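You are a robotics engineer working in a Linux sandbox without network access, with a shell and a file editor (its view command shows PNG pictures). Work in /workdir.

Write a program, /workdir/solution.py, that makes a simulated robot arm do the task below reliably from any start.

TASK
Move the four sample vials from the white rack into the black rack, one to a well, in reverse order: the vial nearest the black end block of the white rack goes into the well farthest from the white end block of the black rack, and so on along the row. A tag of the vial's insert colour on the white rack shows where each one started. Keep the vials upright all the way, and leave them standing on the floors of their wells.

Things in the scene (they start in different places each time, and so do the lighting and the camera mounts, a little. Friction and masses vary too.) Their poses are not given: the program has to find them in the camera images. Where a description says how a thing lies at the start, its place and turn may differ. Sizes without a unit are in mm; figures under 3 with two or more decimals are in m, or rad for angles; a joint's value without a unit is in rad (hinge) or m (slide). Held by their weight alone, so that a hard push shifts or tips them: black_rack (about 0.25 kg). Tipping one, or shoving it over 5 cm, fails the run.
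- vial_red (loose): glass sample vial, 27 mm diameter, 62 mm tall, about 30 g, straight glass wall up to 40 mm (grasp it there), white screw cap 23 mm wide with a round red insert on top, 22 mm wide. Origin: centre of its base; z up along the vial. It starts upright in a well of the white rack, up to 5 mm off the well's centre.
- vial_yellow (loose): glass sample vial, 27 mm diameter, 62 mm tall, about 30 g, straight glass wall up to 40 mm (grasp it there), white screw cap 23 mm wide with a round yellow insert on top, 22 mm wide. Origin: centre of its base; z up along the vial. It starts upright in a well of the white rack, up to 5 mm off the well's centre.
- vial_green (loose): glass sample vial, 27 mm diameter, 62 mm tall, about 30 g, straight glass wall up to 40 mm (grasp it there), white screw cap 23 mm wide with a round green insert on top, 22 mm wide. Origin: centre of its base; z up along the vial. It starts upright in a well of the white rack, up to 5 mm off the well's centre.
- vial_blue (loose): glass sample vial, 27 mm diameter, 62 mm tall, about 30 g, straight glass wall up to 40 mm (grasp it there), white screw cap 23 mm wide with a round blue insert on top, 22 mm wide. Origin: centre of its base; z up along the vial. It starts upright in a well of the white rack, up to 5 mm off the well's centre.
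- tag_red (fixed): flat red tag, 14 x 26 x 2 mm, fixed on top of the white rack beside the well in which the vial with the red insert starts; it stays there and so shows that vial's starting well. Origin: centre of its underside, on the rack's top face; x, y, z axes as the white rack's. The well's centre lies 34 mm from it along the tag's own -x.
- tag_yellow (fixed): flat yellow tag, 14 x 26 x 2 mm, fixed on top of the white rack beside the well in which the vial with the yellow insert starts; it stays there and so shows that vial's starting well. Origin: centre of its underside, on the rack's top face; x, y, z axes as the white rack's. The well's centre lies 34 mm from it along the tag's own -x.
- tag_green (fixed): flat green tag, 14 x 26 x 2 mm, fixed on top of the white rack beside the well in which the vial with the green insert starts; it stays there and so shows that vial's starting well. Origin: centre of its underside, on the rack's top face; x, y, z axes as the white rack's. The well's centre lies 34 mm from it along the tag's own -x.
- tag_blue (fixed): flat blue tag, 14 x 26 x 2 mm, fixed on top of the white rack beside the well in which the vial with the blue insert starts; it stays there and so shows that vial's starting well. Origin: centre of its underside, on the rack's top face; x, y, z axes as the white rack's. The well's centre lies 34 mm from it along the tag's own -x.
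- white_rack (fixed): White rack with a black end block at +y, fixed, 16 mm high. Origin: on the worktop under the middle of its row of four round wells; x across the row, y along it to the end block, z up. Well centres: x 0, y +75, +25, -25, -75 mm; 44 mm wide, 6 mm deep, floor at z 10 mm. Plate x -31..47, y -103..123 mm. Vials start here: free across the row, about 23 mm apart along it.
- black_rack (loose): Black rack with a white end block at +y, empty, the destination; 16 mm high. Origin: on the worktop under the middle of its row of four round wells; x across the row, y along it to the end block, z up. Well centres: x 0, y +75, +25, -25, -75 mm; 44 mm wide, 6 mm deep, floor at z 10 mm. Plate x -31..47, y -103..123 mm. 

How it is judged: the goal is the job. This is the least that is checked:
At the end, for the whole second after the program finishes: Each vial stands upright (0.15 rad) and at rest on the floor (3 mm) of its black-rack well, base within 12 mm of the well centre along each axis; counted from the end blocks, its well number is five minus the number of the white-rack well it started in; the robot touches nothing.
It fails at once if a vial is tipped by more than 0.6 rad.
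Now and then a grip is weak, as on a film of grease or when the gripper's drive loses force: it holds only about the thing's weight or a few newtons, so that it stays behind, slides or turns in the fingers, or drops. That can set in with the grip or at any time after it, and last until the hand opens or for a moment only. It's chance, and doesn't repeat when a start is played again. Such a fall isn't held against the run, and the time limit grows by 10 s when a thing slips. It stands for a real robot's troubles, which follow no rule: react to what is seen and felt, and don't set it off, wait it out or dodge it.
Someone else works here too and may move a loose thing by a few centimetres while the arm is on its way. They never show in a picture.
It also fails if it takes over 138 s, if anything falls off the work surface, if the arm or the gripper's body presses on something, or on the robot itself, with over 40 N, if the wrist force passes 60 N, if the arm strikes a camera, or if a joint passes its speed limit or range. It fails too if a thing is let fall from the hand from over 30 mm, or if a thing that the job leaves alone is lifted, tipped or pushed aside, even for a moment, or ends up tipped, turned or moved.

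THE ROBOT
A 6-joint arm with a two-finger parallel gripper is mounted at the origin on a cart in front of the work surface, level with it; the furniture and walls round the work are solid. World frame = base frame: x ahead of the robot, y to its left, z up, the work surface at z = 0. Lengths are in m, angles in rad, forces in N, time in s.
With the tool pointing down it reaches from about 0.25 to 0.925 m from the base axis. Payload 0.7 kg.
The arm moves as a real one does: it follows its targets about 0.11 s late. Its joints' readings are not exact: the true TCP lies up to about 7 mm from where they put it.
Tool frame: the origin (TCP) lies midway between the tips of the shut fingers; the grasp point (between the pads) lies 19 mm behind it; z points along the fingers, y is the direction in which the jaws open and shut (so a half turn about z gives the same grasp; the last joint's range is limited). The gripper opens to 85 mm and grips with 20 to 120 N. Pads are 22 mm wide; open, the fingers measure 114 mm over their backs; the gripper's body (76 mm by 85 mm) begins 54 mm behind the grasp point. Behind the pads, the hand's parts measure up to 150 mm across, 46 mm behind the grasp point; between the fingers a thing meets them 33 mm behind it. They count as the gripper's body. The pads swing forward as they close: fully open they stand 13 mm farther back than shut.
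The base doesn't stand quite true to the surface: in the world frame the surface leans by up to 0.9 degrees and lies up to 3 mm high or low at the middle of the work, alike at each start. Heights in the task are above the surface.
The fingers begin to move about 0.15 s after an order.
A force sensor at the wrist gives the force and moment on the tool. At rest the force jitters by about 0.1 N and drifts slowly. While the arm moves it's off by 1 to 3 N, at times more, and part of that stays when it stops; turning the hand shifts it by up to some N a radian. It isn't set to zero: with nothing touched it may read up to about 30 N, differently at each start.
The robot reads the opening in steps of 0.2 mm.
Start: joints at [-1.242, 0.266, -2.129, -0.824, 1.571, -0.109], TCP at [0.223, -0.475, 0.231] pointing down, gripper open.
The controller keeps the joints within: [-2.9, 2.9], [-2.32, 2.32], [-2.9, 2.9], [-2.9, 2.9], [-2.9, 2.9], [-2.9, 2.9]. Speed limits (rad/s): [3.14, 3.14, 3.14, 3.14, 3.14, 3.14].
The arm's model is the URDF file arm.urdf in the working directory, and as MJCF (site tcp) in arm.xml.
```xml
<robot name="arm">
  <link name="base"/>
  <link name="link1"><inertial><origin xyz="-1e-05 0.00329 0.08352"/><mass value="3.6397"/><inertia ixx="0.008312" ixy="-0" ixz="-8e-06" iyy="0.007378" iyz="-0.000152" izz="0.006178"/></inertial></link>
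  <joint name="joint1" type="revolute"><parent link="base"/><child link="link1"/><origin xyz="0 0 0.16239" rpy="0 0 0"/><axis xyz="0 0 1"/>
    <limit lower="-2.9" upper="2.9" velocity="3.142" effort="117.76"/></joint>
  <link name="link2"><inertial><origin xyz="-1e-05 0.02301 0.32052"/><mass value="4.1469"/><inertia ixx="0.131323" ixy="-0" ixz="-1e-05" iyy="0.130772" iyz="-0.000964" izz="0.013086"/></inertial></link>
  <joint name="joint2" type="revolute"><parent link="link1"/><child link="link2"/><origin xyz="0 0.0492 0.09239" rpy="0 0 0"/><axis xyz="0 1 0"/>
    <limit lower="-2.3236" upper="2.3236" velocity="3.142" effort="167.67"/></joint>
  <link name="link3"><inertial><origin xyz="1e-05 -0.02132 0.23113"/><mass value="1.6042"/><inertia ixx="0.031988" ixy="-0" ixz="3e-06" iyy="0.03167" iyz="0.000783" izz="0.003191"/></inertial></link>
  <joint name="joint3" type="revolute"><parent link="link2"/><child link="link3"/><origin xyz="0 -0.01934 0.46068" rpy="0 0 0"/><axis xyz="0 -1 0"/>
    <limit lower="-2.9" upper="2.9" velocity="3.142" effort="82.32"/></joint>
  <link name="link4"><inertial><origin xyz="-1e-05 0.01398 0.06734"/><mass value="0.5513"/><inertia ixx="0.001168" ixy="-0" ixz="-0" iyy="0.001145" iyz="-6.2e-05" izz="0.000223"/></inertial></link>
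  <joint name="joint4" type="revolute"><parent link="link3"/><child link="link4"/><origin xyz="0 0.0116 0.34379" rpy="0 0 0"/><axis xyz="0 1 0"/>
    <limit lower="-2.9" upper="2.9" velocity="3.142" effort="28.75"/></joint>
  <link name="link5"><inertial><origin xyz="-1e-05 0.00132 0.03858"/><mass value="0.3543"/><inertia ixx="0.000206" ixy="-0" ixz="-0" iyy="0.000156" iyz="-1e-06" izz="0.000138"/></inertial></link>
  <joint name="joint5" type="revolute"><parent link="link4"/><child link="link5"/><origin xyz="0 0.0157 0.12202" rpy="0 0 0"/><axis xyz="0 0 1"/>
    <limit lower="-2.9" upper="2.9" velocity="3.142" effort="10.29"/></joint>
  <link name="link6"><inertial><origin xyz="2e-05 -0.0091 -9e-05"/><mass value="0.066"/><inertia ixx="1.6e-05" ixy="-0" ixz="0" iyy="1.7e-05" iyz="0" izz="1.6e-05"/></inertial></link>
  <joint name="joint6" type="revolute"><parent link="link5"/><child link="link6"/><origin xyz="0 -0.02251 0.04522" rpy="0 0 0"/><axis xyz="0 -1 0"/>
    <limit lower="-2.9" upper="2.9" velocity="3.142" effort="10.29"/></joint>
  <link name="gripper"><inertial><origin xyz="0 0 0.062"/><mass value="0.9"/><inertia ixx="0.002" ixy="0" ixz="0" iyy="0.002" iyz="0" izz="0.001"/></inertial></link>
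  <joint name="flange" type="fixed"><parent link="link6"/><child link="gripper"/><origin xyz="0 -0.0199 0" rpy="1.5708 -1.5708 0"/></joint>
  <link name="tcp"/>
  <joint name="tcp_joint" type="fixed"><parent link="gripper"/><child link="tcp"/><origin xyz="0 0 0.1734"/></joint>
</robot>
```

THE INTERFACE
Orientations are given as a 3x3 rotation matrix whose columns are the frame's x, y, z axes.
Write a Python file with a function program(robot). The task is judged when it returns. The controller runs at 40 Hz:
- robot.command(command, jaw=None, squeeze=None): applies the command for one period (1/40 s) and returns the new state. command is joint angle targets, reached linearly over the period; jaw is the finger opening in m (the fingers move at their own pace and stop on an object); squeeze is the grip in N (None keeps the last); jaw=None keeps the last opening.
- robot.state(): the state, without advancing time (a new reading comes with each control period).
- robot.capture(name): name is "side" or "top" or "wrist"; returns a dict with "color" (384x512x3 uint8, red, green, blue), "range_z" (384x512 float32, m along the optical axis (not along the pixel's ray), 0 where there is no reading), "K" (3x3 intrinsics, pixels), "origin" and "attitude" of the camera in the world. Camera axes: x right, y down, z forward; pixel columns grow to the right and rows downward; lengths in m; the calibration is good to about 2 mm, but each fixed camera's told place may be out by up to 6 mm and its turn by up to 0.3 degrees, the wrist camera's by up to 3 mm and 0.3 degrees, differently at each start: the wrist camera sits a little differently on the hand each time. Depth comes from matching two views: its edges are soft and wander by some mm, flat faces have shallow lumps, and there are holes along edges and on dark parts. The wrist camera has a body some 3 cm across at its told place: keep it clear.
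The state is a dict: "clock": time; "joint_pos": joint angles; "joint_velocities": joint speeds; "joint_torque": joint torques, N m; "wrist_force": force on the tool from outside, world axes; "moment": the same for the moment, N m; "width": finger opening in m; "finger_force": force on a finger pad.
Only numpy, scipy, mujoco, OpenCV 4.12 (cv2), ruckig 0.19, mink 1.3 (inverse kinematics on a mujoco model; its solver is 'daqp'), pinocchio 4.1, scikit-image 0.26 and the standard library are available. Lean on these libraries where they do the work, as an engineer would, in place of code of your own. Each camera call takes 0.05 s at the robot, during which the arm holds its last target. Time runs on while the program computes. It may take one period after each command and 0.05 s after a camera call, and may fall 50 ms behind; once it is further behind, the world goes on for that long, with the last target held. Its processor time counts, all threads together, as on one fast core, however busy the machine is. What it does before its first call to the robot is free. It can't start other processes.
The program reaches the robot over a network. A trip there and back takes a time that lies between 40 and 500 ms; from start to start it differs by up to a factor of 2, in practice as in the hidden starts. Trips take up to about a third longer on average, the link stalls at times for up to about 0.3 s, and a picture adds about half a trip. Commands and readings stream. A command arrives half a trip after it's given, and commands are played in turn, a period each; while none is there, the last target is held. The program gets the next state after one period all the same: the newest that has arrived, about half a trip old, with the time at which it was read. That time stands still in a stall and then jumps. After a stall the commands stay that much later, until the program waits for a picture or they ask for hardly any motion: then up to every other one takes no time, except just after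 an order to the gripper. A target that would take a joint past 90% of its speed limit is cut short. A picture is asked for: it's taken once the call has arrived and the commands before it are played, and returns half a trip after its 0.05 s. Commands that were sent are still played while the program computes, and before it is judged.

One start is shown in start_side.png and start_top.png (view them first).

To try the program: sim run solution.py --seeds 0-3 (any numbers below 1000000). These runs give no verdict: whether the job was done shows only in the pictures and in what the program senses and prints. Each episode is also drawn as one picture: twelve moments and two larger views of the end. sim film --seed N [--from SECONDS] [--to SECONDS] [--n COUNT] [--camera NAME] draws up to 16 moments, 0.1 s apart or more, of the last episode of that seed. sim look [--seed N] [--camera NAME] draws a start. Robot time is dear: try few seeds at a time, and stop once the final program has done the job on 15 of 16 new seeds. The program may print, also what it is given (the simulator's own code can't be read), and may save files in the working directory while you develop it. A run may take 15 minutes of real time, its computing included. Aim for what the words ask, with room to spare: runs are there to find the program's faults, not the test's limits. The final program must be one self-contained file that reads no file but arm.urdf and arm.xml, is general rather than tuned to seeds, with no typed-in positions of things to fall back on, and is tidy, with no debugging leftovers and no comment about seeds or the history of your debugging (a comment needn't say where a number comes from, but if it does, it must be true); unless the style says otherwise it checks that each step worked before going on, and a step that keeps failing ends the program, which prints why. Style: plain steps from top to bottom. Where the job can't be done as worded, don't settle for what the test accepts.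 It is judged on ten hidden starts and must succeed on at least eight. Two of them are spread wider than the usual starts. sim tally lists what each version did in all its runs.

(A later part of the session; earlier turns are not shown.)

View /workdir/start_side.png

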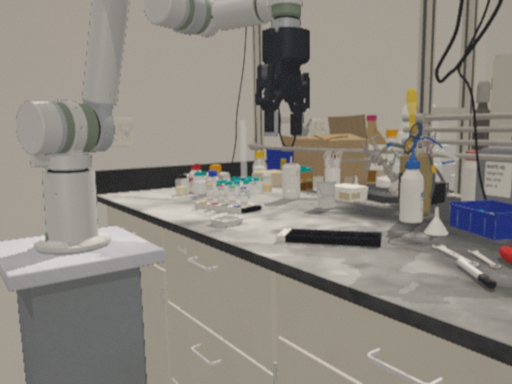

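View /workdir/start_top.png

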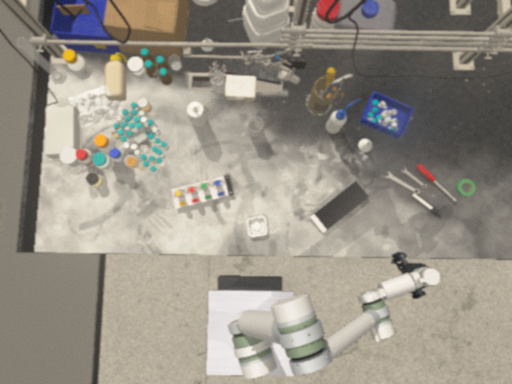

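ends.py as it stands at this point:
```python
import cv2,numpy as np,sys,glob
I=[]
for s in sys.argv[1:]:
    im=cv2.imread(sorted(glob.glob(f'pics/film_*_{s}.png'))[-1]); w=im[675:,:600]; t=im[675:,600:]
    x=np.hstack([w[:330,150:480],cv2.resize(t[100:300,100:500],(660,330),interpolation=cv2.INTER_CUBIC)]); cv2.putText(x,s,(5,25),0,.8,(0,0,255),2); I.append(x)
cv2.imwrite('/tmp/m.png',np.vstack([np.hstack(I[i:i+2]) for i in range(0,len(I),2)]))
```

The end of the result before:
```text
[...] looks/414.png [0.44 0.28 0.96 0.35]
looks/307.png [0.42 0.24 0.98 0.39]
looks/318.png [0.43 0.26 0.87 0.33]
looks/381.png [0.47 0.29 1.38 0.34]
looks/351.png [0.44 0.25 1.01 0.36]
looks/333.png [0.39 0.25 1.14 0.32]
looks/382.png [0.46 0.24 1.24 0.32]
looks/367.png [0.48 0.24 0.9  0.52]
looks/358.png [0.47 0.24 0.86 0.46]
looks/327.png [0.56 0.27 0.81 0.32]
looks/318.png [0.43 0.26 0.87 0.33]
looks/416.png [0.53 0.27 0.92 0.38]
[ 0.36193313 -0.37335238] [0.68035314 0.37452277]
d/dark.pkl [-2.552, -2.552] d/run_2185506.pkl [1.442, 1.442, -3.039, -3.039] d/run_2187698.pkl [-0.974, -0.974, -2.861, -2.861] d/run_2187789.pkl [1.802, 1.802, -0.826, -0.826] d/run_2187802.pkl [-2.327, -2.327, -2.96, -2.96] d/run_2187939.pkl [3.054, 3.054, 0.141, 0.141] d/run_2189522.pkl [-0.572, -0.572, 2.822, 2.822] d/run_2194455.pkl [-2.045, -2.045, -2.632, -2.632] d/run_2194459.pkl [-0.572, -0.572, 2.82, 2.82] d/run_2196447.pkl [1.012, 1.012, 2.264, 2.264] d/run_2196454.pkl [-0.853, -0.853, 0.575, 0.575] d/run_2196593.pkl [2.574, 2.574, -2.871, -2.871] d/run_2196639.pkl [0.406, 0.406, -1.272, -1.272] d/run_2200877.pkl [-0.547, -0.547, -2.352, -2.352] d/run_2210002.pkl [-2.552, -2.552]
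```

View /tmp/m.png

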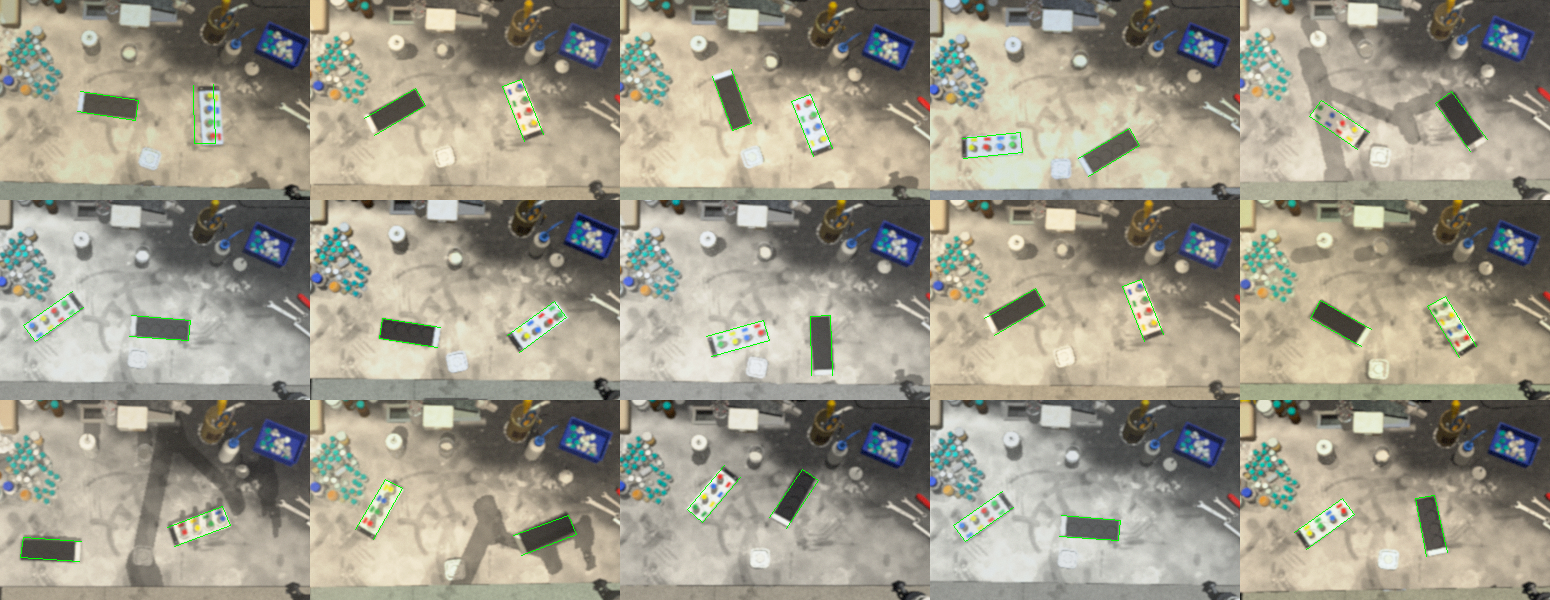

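```bash
cd /workdir; (cat solution.py; echo 'DROPS={1:40}'; cat drop_tail.py; cat <<'E'
_t=transfer
def transfer(*a):
    _t(*a); raise Failure('test over, first vial seated')
E
) > dev.py; sim run dev.py --seeds 322-322 > /tmp/a & sim run solution.py --seeds 205-205 > /tmp/b; wait; cat /tmp/a /tmp/b; sed -n 1,75p solution.py; sed -n '/^def transfer/,$p' solution.py
```

```text
seed 322: ran (50.28 s, 2.35 s of it while the program computed)
  peaks (forces smoothed over 0.04 s; joint_speed as a share of its limit): {'wrist_N': 7.32, 'joint_speed': 0.44}
  printed:
    drop 14.225 [ 0.64  -0.134  0.077  0.601  0.   ]
    14.8 s, yellow vial: the grip is weak; trying again
    19.8 s, yellow vial: it has fallen over; standing it up
    Stopped: test over, first vial seated
seed 322 drawn, picture: /workdir/pics/film_35_322.png
1 run
seed 205: ran (70.1 s, 3.32 s of it while the program computed)
  peaks (forces smoothed over 0.04 s; joint_speed as a share of its limit): {'wrist_N': 6.95, 'joint_speed': 0.25}; upsets: ['black_rack was moved 21 mm at 1.9 s']
  printed:
    Done. Black rack from its end block: blue, red, green, yellow
seed 205 drawn, picture: /workdir/pics/film_34_205.png
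1 run
"""Move four vials from the white rack into the black rack, in reverse order.

The overhead camera finds the racks roughly. Everything that needs precision (rack, vial, and
the vial's place in the hand) is measured with the wrist camera just before it is used, so that
errors of the joints and of the camera mount cancel.

A tool pose is an array (x, y, z, yaw, pitch): the TCP, the heading of the tool's x axis, and
its turn about the jaw axis away from pointing straight down. Units are m, rad, N and s.
"""
from contextlib import suppress
from dataclasses import dataclass
from itertools import product

import cv2
import mink
import mujoco
import numpy as np
import ruckig
from scipy import ndimage, optimize, special
from scipy.spatial.transform import Rotation
from skimage.graph import route_through_array

cv2.setNumThreads(1)

# The things, from the task description. Wells are counted from the end block.
WELL_Y = np.array([0.075, 0.025, -0.025, -0.075])
WELL_RADIUS, WELL_FLOOR, RACK_TOP, TAG_X = 0.022, 0.010, 0.016, 0.034
PLATE_CENTRE, PLATE_HALF = np.array([0.008, 0.010]), np.array([0.039, 0.113])
VIAL_HEIGHT, VIAL_RADIUS, INSERT_RADIUS = 0.062, 0.0135, 0.011

# Hue and least saturation of the inserts and tags, on OpenCV's scales.
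COLOURS = {"red": (0, 105), "yellow": (28, 115), "green": (68, 75), "blue": (109, 90)}

# How the job is done.
PERIOD = 1 / 40
GRASP_DEPTH = 0.044    # fingertips below the top of the cap: the pads lie on the straight glass
JAW_OPEN, SQUEEZE = 0.050, 22.0
CARRY_HEIGHT = 0.060   # of the vial's base; the fingertips then pass above the other caps
HOVER = 0.026          # of the vial's base over its place, for the last look
LEANING = 0.3          # a vial tilted by more is first stood up on the bare worktop
SURVEY_HEIGHT = 0.185  # of the TCP, with a whole rack in view
FAST, CARRY_SPEED, NEAR_SPEED, TOUCH_SPEED = 0.35, 0.14, 0.09, 0.008
BUMP_FORCE, TOUCH_FORCE = 10.0, 3.0
ATTEMPTS = 5
UP = np.array([0.0, 0.0, 1.0])

# The hand, its camera and the wrist as balls in the tool frame: x, y, z, radius.
HAND_BALLS = np.array(
    [[0, side * y, z, r] for side in (-1, 1)
     for y, z, r in ((0.031, -0.012, 0.013), (0.036, -0.036, 0.015), (0.055, -0.066, 0.020))]
    + [[0, 0, -0.110, 0.050], [0, 0, -0.165, 0.045], [0, 0, -0.215, 0.050],
       [0.080, -0.017, -0.142, 0.025]])
# From arm.urdf: TCP to wrist, wrist to joint 4, and the wrist's offset beside the base axis.
HAND_LENGTH, WRIST_LENGTH, SIDE_OFFSET = 0.216, 0.167, 0.057
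LAST_JOINT_RANGE = 2.7  # leaves a margin


class Setback(Exception):
    """A step went wrong; the vial is made safe and tried again."""


class Failure(Exception):
    """A step keeps failing and the job cannot go on."""


# ---------------------------------------------------------------- geometry

def turn(angle):
    c, s = np.cos(angle), np.sin(angle)
    return np.array([[c, -s], [s, c]])


def wrap(angle):
    return (angle + np.pi) % (2 * np.pi) - np.pi

def transfer(arm, bench, colour, home, number):
    """Get one vial from wherever it is into its well of the black rack."""
    for attempt in range(ATTEMPTS + 1):
        vial, view = inspect(arm, bench, colour)
        if plate_distance(bench.black.local(vial.cap)) < 0.03:
            check_black_rack(arm, bench, view)
        if seated(vial, bench.black.well(number)):
            return
        if attempt == ATTEMPTS:
            raise Failure(f"the {colour} vial is not in its well after {ATTEMPTS} tries")
        wells = [bench.white.well(home), bench.black.well(number)]
        try:
            if vial.tilt >= LEANING:
                print(f"{arm.state['clock']:.1f} s, {colour} vial: it has fallen over; standing it up")
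                grasp_fallen(arm, bench, colour, vial)
                put_aside(arm, bench, colour, wells)
            else:
                grasp(arm, vial)
                arm.rise(view.worktop(vial.base) + CARRY_HEIGHT - vial.base[2], NEAR_SPEED, arm.slipping)
                put_in_well(arm, bench, colour, number)
        except Setback as setback:
            print(f"{arm.state['clock']:.1f} s, {colour} vial: {setback}; trying again")
            with suppress(Setback):  # the next look shows what became of it
                put_aside(arm, bench, colour, wells)
        let_go(arm, bench, colour)


def do_job(robot):
    arm = Arm(robot)

    # Find both racks, and what stands tall, from overhead.
    for _ in range(3):
        view = View(robot.capture("top"))
        white, black = spot_racks(view)
        if white and black:
            break
    else:
        raise Failure("the overhead camera does not show both racks")
    bench = Bench(white, black)
    bench.add(view, (apart(view.points, arm.pose) > 0.15) & (view.points[..., 0] > 0.25), noise=0.025)

    # Look closely at the black rack, the way between the racks, and the white rack.
    note_clutter(arm, bench, survey_rack(arm, bench, "black"))
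    between = (bench.white.origin + bench.black.origin) / 2
    note_clutter(arm, bench, look_down_on(arm, bench, between, azimuth(between), 0.25))
    for _ in range(3):
        view = survey_rack(arm, bench, "white")
        colours = read_tags(view, bench.white)
        if colours:
            break
    else:
        raise Failure("the four tags cannot be told apart")
    note_clutter(arm, bench, view)
    for home, colour in enumerate(colours):
        cap = bench.white.well(home) + VIAL_HEIGHT * UP
        vial = find_vial(view, colour, cap, 0.08)
        bench.caps[colour] = cap if vial is None else vial.cap

    # Move the vials in reverse order, then check the whole rack and put right what is not.
    to_do = colours
    for _ in range(3):
        for colour in to_do:
            home = colours.index(colour)
            transfer(arm, bench, colour, home, 3 - home)
        view = survey_rack(arm, bench, "black")
        to_do = []
        for number, colour in enumerate(reversed(colours)):
            well = bench.black.well(number)
            vial = find_vial(view, colour, well, 0.08)
            if vial is None or not seated(vial, well):
                to_do.append(colour)
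        if not to_do:
            print("Done. Black rack from its end block:", ", ".join(reversed(colours)))
            return
    raise Failure("the last check keeps finding vials out of place: " + ", ".join(to_do))


def program(robot):
    try:
        do_job(robot)
    except (Failure, Setback) as reason:
        print("Stopped:", reason)
```

```bash
cd /workdir; md5sum solution.py; sim run solution.py --seeds 500-503 | grep -v drawn;  sim run solution.py --seeds 504-507 | grep -v drawn; python ends.py 500 501 502 503 504 505 506 507
```

View /tmp/m.png

```text
ba3b9884f968527d0235b2cf3e23dbbc  solution.py
seed 500: ran (71.35 s, 5.78 s of it while the program computed)
  peaks (forces smoothed over 0.04 s; joint_speed as a share of its limit): {'wrist_N': 15.29, 'joint_speed': 0.52}; upsets: ['black_rack was moved 22 mm at 4.4 s']
  printed:
    Done. Black rack from its end block: red, blue, green, yellow
seed 501: ran (77.25 s, 5.39 s of it while the program computed)
  peaks (forces smoothed over 0.04 s; joint_speed as a share of its limit): {'wrist_N': 7.56, 'joint_speed': 0.54}
  printed:
    Done. Black rack from its end block: blue, yellow, red, green
seed 502: ran (77.63 s, 5.82 s of it while the program computed)
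  peaks (forces smoothed over 0.04 s; joint_speed as a share of its limit): {'wrist_N': 10.67, 'joint_speed': 0.49}; upsets: ['black_rack was moved 20 mm at 3.8 s']
  printed:
    Done. Black rack from its end block: yellow, red, green, blue
seed 503: ran (80.92 s, 6.64 s of it while the program computed)
  peaks (forces smoothed over 0.04 s; joint_speed as a share of its limit): {'wrist_N': 8.78, 'joint_speed': 0.41}
  printed:
    Stopped: the last check keeps finding vials out of place: blue
4 run
seed 504: ran (69.16 s, 5.14 s of it while the program computed)
  peaks (forces smoothed over 0.04 s; joint_speed as a share of its limit): {'wrist_N': 16.82, 'joint_speed': 0.44}
  printed:
    Done. Black rack from its end block: green, blue, yellow, red
seed 505: ran (79.33 s, 5.35 s of it while the program computed)
  peaks (forces smoothed over 0.04 s; joint_speed as a share of its limit): {'wrist_N': 12.02, 'joint_speed': 0.42}
  printed:
    Done. Black rack from its end block: blue, green, red, yellow
seed 506: ran (72.19 s, 4.69 s of it while the program computed)
  peaks (forces smoothed over 0.04 s; joint_speed as a share of its limit): {'wrist_N': 8.36, 'joint_speed': 0.22}; upsets: ['black_rack was moved 34 mm at 2.6 s']
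  printed:
    Done. Black rack from its end block: red, green, yellow, blue
seed 507: ran (70.29 s, 4.89 s of it while the program computed)
  peaks (forces smoothed over 0.04 s; joint_speed as a share of its limit): {'wrist_N': 16.42, 'joint_speed': 0.53}
  printed:
    Done. Black rack from its end block: blue, green, red, yellow
4 run
```

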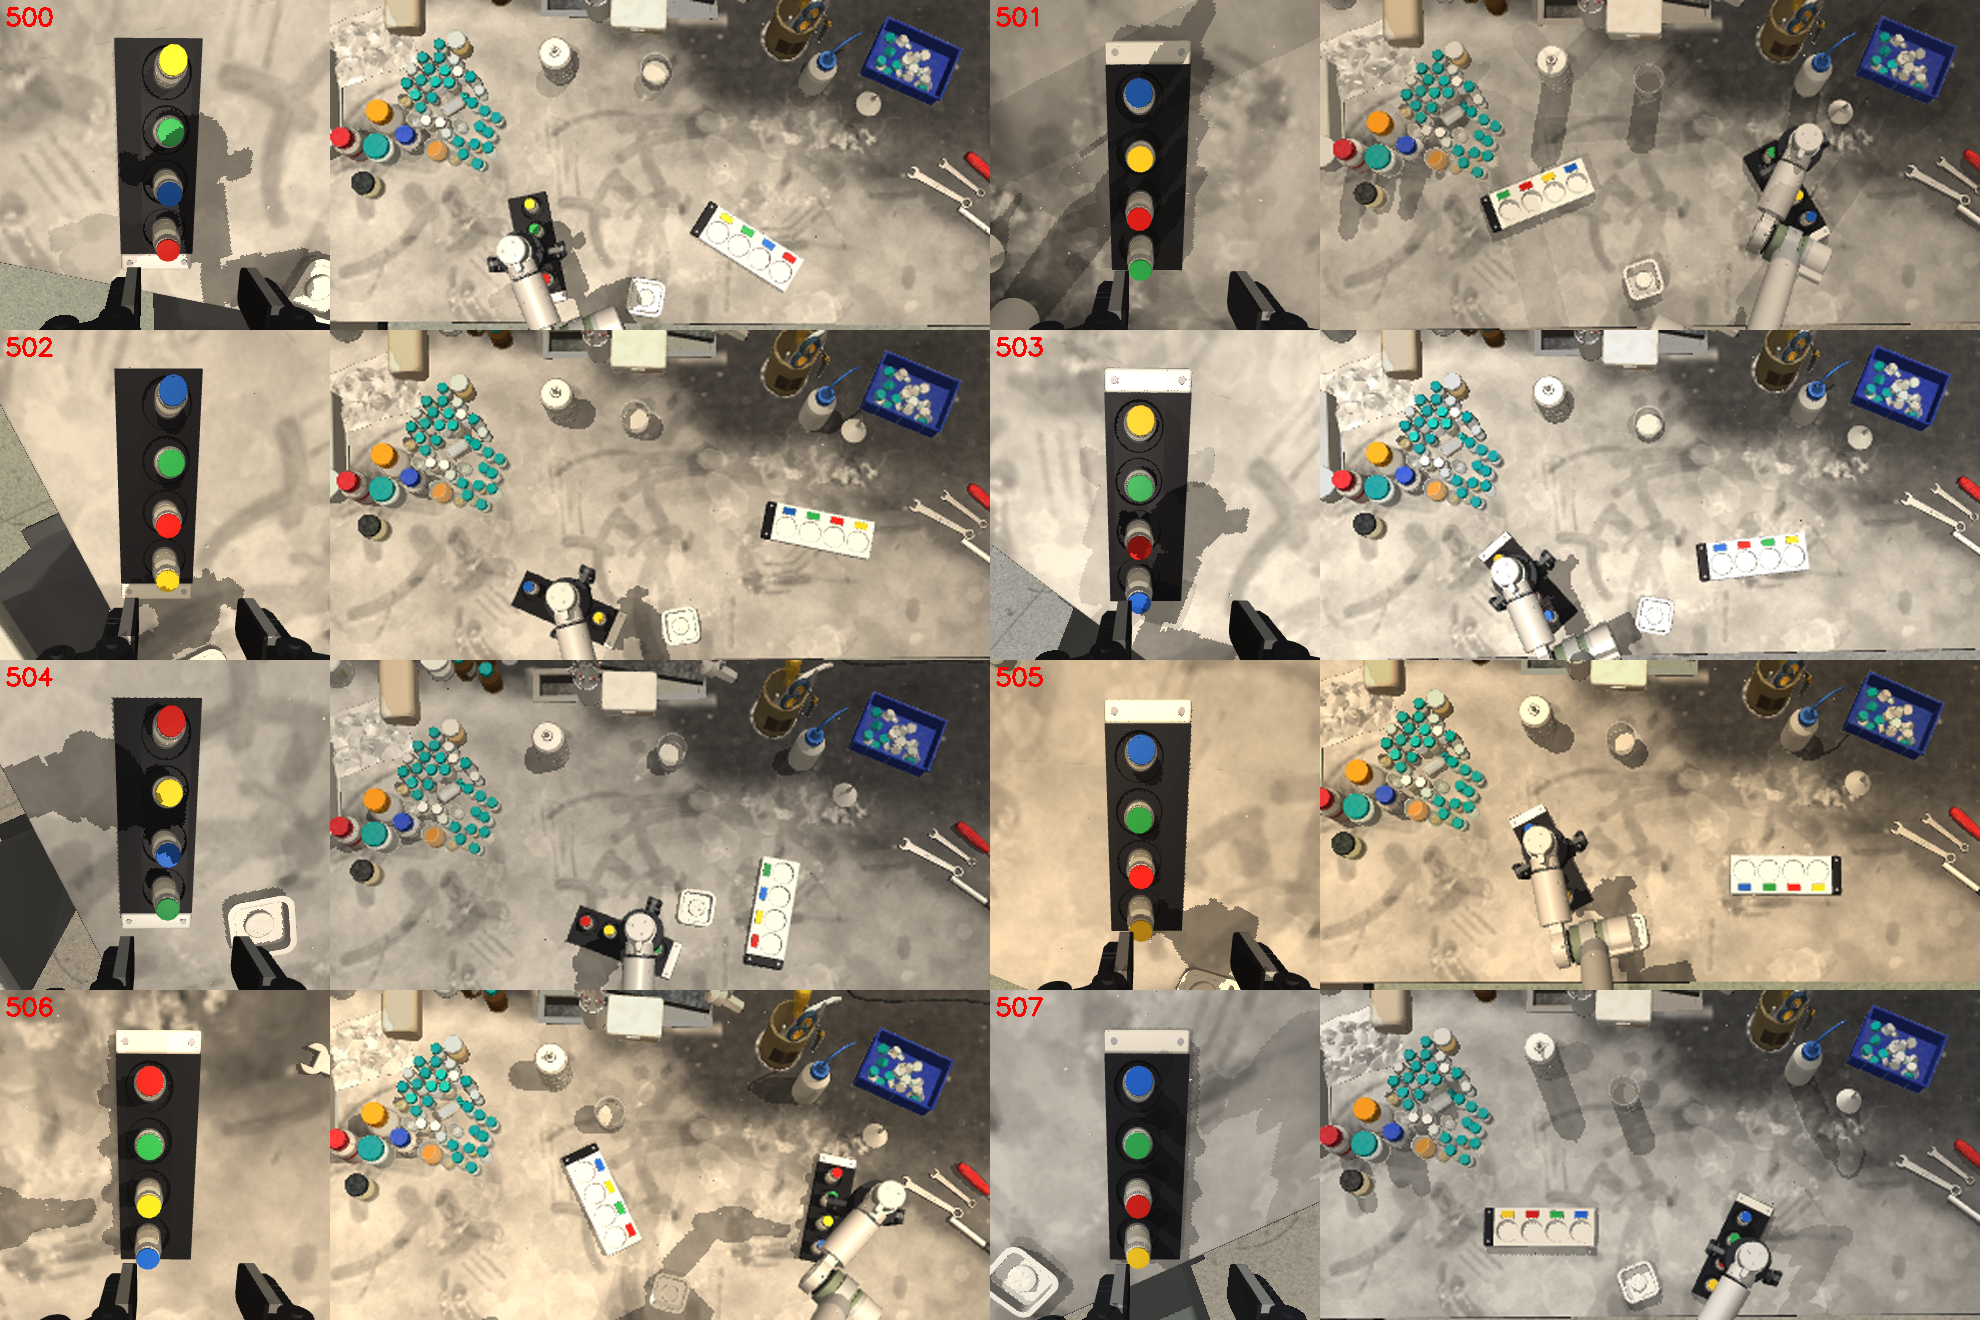

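```bash
cd /workdir; python - <<'E'
s=open('solution.py').read()
i=s.index("    # Move the vials in reverse order"); j=s.index("def program")
s=s[:i]+'''    # Move the vials, in reverse order.
    for home, colour in enumerate(colours):
        transfer(arm, bench, colour, home, 3 - home)

    # Check the whole rack. A vial in doubt gets a close look, and is put right if need be.
    arm.jaw = JAW_WIDE
    view = survey_rack(arm, bench, "black")
    wells = [bench.black.well(3 - home) for home in range(4)]
    for home, colour in enumerate(colours):
        vial = find_vial(view, colour, wells[home], 0.08)
        if vial is None or not seated(vial, wells[home]):
            transfer(arm, bench, colour, home, 3 - home)
    print("Done. Black rack from its end block:", ", ".join(reversed(colours)))


'''+s[j:]
s=s.replace("JAW_OPEN, SQUEEZE = 0.050, 22.0","JAW_OPEN, JAW_WIDE, SQUEEZE = 0.050, 0.085, 22.0")
open('solution.py','w').write(s)
E
md5sum solution.py; sim run solution.py --seeds 600-603 | grep -v drawn;  sim run solution.py --seeds 604-607 | grep -v drawn; python ends.py 600 601 602 603 604 605 606 607
```

View /tmp/m.png

```text
a4193478b10a1bfd9fba599c1a9cc9c9  solution.py
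seed 600: ran (70.13 s, 4.91 s of it while the program computed)
  peaks (forces smoothed over 0.04 s; joint_speed as a share of its limit): {'wrist_N': 8.0, 'joint_speed': 0.29}
  printed:
    Done. Black rack from its end block: green, blue, yellow, red
seed 601: ran (66.73 s, 5.3 s of it while the program computed)
  peaks (forces smoothed over 0.04 s; joint_speed as a share of its limit): {'wrist_N': 7.9, 'joint_speed': 0.43}
  printed:
    Done. Black rack from its end block: red, yellow, blue, green
seed 602: ran (76.22 s, 5.16 s of it while the program computed)
  peaks (forces smoothed over 0.04 s; joint_speed as a share of its limit): {'wrist_N': 6.58, 'joint_speed': 0.46}
  printed:
    Done. Black rack from its end block: green, blue, red, yellow
seed 603: ran (67.88 s, 5.3 s of it while the program computed)
  peaks (forces smoothed over 0.04 s; joint_speed as a share of its limit): {'wrist_N': 10.08, 'joint_speed': 0.54}
  printed:
    Done. Black rack from its end block: green, yellow, red, blue
4 run
seed 604: ran (72.36 s, 5.21 s of it while the program computed)
  peaks (forces smoothed over 0.04 s; joint_speed as a share of its limit): {'wrist_N': 11.86, 'joint_speed': 0.53}; upsets: ['black_rack was moved 19 mm at 14.8 s']
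  printed:
    Done. Black rack from its end block: red, green, blue, yellow
seed 605: ran (67.43 s, 5.53 s of it while the program computed)
  peaks (forces smoothed over 0.04 s; joint_speed as a share of its limit): {'wrist_N': 11.08, 'joint_speed': 0.4}
  printed:
    Done. Black rack from its end block: blue, red, green, yellow
seed 606: ran (74.55 s, 5.12 s of it while the program computed)
  peaks (forces smoothed over 0.04 s; joint_speed as a share of its limit): {'wrist_N': 7.73, 'joint_speed': 0.5}; upsets: ['black_rack was moved 31 mm at 3.5 s']
  printed:
    Done. Black rack from its end block: green, yellow, blue, red
seed 607: ran (68.21 s, 4.9 s of it while the program computed)
  peaks (forces smoothed over 0.04 s; joint_speed as a share of its limit): {'wrist_N': 6.19, 'joint_speed': 0.42}; upsets: ['black_rack was moved 21 mm at 2.1 s']
  printed:
    Done. Black rack from its end block: green, yellow, blue, red
4 run
```

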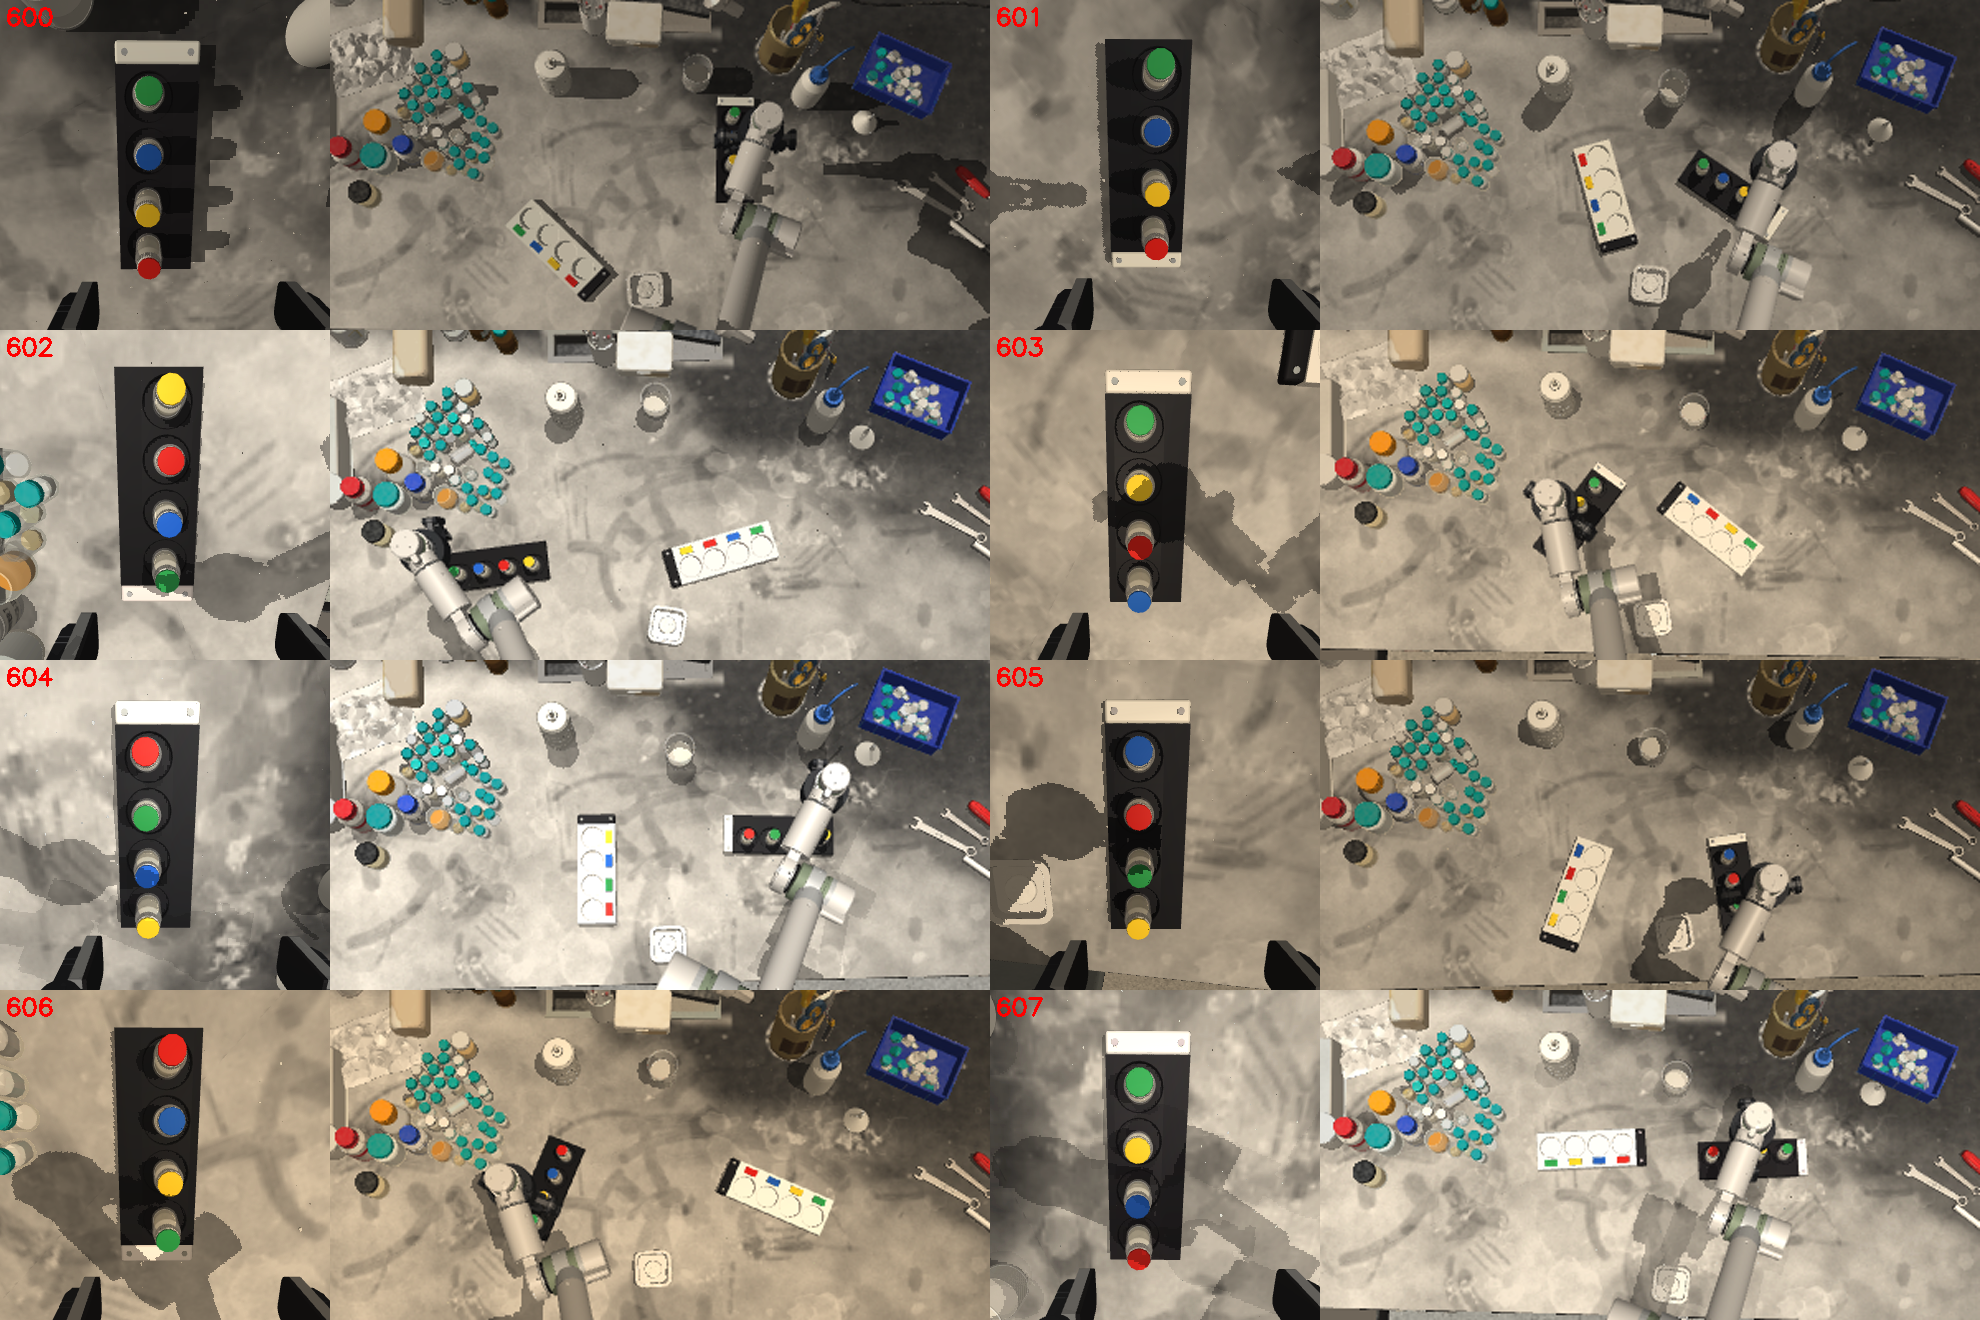

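```bash
cd /workdir; sim run solution.py --seeds 608-611 | grep -v drawn;  sim run solution.py --seeds 612-615 | grep -v drawn; python ends.py 608 609 610 611 612 613 614 615
```

View /tmp/m.png

```text
seed 608: ran (74.3 s, 4.14 s of it while the program computed)
  peaks (forces smoothed over 0.04 s; joint_speed as a share of its limit): {'wrist_N': 7.99, 'joint_speed': 0.54}; upsets: ['black_rack was moved 16 mm at 3.6 s']
  printed:
    26.8 s, blue vial: the grip is weak; trying again
    Done. Black rack from its end block: yellow, green, blue, red
seed 609: ran (72.03 s, 3.82 s of it while the program computed)
  peaks (forces smoothed over 0.04 s; joint_speed as a share of its limit): {'wrist_N': 6.64, 'joint_speed': 0.27}; upsets: ['black_rack was moved 28 mm at 1.7 s']
  printed:
    Done. Black rack from its end block: blue, yellow, green, red
seed 610: ran (71.98 s, 4.41 s of it while the program computed)
  peaks (forces smoothed over 0.04 s; joint_speed as a share of its limit): {'wrist_N': 11.24, 'joint_speed': 0.46}
  printed:
    Done. Black rack from its end block: blue, green, yellow, red
seed 611: ran (87.8 s, 4.08 s of it while the program computed)
  peaks (forces smoothed over 0.04 s; joint_speed as a share of its limit): {'wrist_N': 9.35, 'joint_speed': 0.54}
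  printed:
    12.3 s, blue vial: the grip is weak; trying again
    36.1 s, green vial: the grip is weak; trying again
    Done. Black rack from its end block: red, yellow, green, blue
4 run
seed 612: ran (62.58 s, 4.49 s of it while the program computed)
  peaks (forces smoothed over 0.04 s; joint_speed as a share of its limit): {'wrist_N': 7.98, 'joint_speed': 0.27}
  printed:
    Done. Black rack from its end block: red, yellow, green, blue
seed 613: ran (81.89 s, 3.9 s of it while the program computed)
  peaks (forces smoothed over 0.04 s; joint_speed as a share of its limit): {'wrist_N': 6.28, 'joint_speed': 0.46}
  printed:
    43.8 s, red vial: the grip is weak; trying again
    Done. Black rack from its end block: yellow, red, blue, green
seed 614: ran (76.76 s, 4.23 s of it while the program computed)
  peaks (forces smoothed over 0.04 s; joint_speed as a share of its limit): {'wrist_N': 7.66, 'joint_speed': 0.49}
  printed:
    43.2 s, red vial: the grip is weak; trying again
    Done. Black rack from its end block: yellow, red, green, blue
seed 615: ran (65.18 s, 4.17 s of it while the program computed)
  peaks (forces smoothed over 0.04 s; joint_speed as a share of its limit): {'wrist_N': 9.65, 'joint_speed': 0.48}; upsets: ['black_rack was moved 25 mm at 2.1 s']
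  printed:
    Done. Black rack from its end block: red, yellow, green, blue
4 run
```

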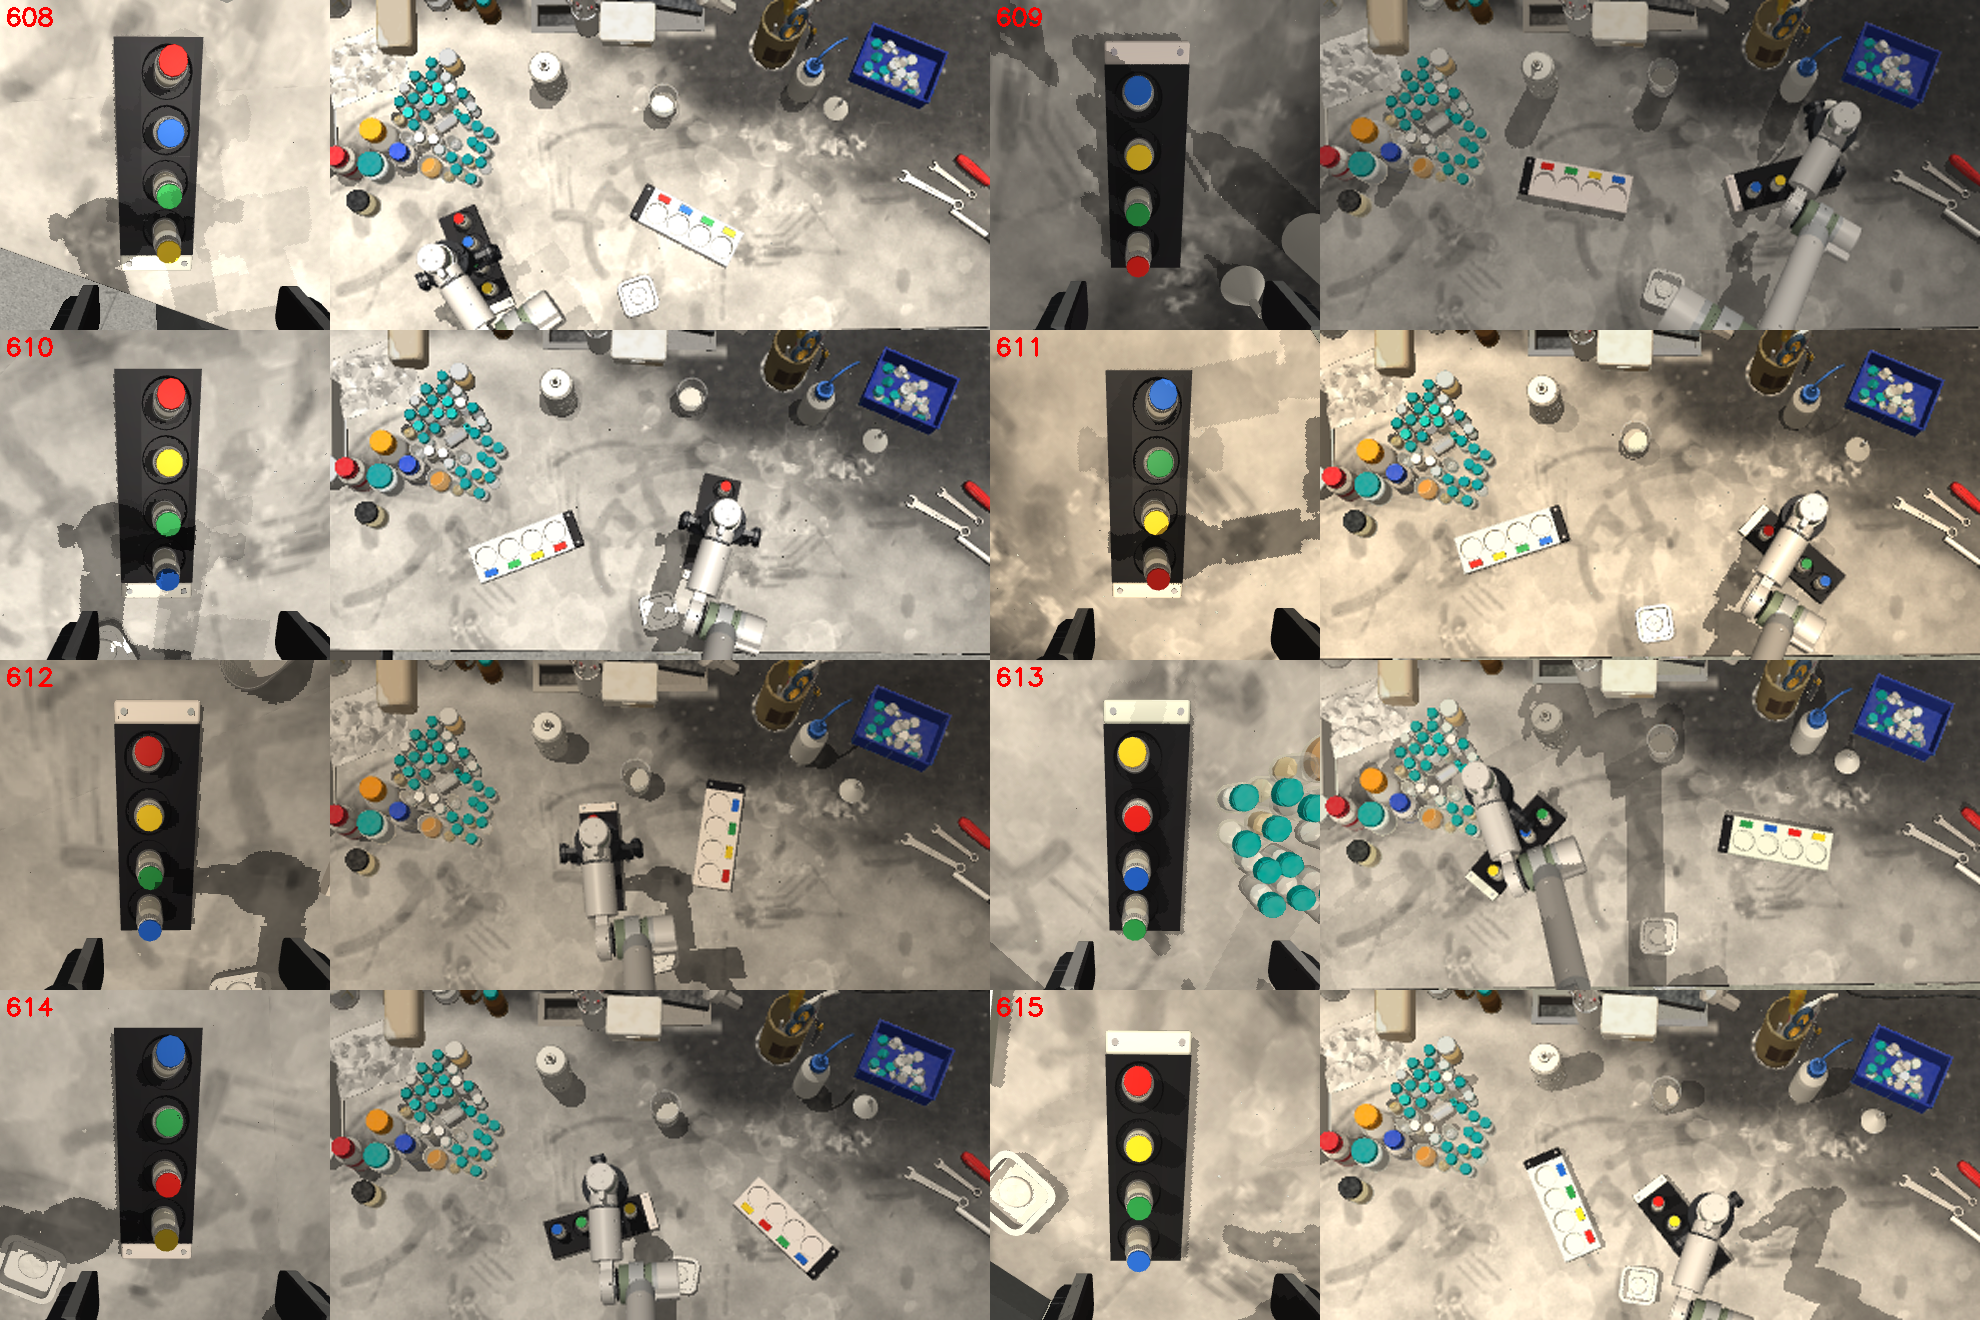

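```bash
cd /workdir; for s in 600 602 606 609 612 613; do cp $(sim film --seed $s --camera top --n 2 | cut -d' ' -f2) /tmp/f$s.png; done; python - <<'E'
import cv2,numpy as np
R=[]
for s in (600,602,606,609,612,613):
    im=cv2.imread(f'/tmp/f{s}.png'); h,w=im.shape[:2]; fw=h*4//3; a,b=im[:,:fw],im[:,fw:2*fw]; print(im.shape)
    d=np.clip(cv2.absdiff(a,b).astype(int)*3,0,255).astype(np.uint8)
    R.append(np.hstack([cv2.resize(x[:int(h*.7),int(fw*.05):int(fw*.95)],(500,290),interpolation=cv2.INTER_CUBIC) for x in (b,d)]))
cv2.imwrite('/tmp/m.png',np.vstack([np.hstack(R[i:i+2]) for i in (0,2,4)]))
E
sim tally; md5sum solution.py; grep -n -i -e seed -e debug -e pickle -e 'open(' solution.py; mkdir -p /tmp/devfiles; mv d looks __pycache__ $(ls *.py | grep -v '^solution.py$') /tmp/devfiles/; ls
```

View /tmp/m.png

```text
(450, 1200, 3)
(450, 1200, 3)
(450, 1200, 3)
(450, 1200, 3)
(450, 1200, 3)
(450, 1200, 3)
versions 1-2: 8 runs
version 3, dev.py: 5 runs, on seeds 0,11,15,20,25; peak wrist force 11 N, highest fall 0 mm, largest shift of a thing to be left alone 0 mm
version 4, dev.py: 1 runs, on seeds 1; peak wrist force 2 N, highest fall 7 mm, largest shift of a thing to be left alone 0 mm
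version 5, dev2.py: 1 runs, on seeds 4; peak wrist force 10 N, highest fall 8 mm, largest shift of a thing to be left alone 0 mm
version 6, dev.py: 1 runs, on seeds 1; peak wrist force 8 N, highest fall 6 mm, largest shift of a thing to be left alone 0 mm
version 7, dev.py: 4 runs, on seeds 100-103; peak wrist force 11 N, highest fall 0 mm, largest shift of a thing to be left alone 0 mm
version 8, dev.py: 1 runs, on seeds 104; peak wrist force 17 N, highest fall 34 mm, largest shift of a thing to be left alone 0 mm
version 9, dev2.py: 1 runs, on seeds 105; peak wrist force 15 N, highest fall 42 mm, largest shift of a thing to be left alone 0 mm
version 10, solution.py: 10 runs, on seeds 200-209; peak wrist force 17 N, highest fall 0 mm, largest shift of a thing to be left alone 0 mm
version 11, dev.py: 1 runs, on seeds 205; peak wrist force 2 N, highest fall 0 mm, largest shift of a thing to be left alone 0 mm
version 12, dev.py: 1 runs, on seeds 322; peak wrist force 7 N, highest fall 33 mm, largest shift of a thing to be left alone 0 mm
version 13, solution.py: 9 runs, on seeds 205,500-507; peak wrist force 17 N, highest fall 0 mm, largest shift of a thing to be left alone 0 mm
version 14, solution.py as it stands: 16 runs, on seeds 600-615; peak wrist force 12 N, highest fall 0 mm, largest shift of a thing to be left alone 0 mm
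a4193478b10a1bfd9fba599c1a9cc9c9  solution.py
580:    def open(self):
885:        arm.open()
arm.urdf
arm.xml
pics
solution.py
start_side.png
start_top.png
mv: cannot stat '__pycache__': No such file or directory
```

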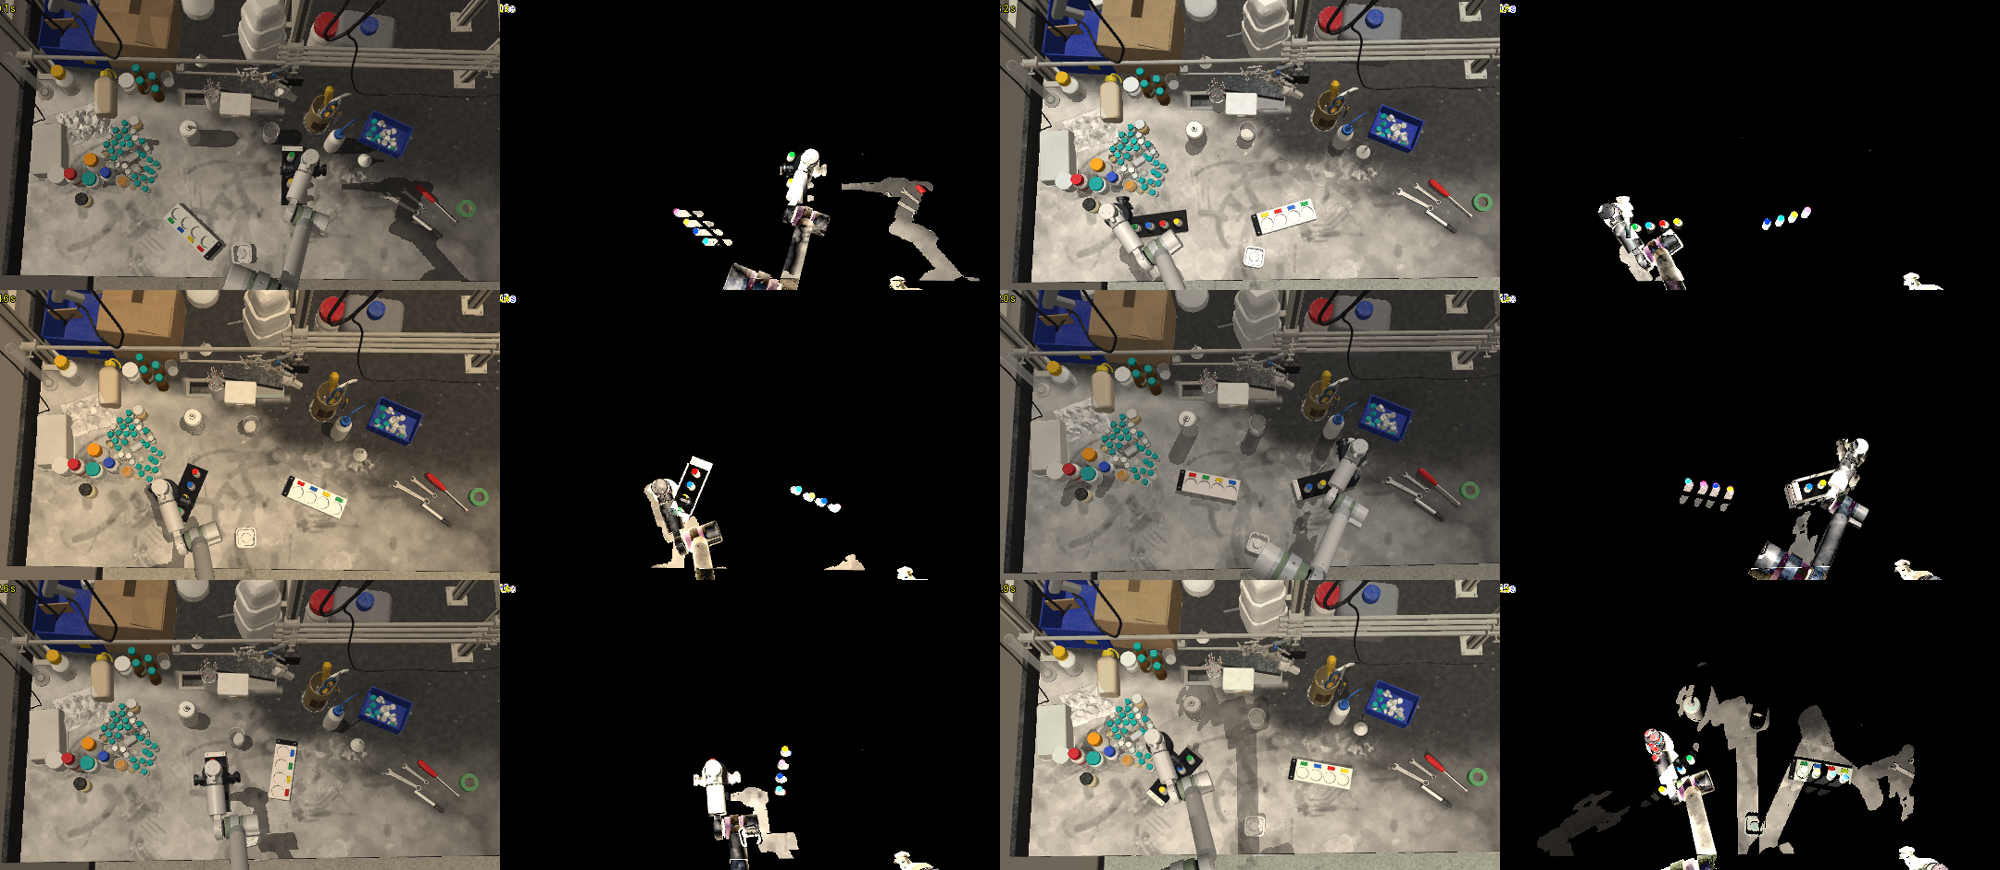

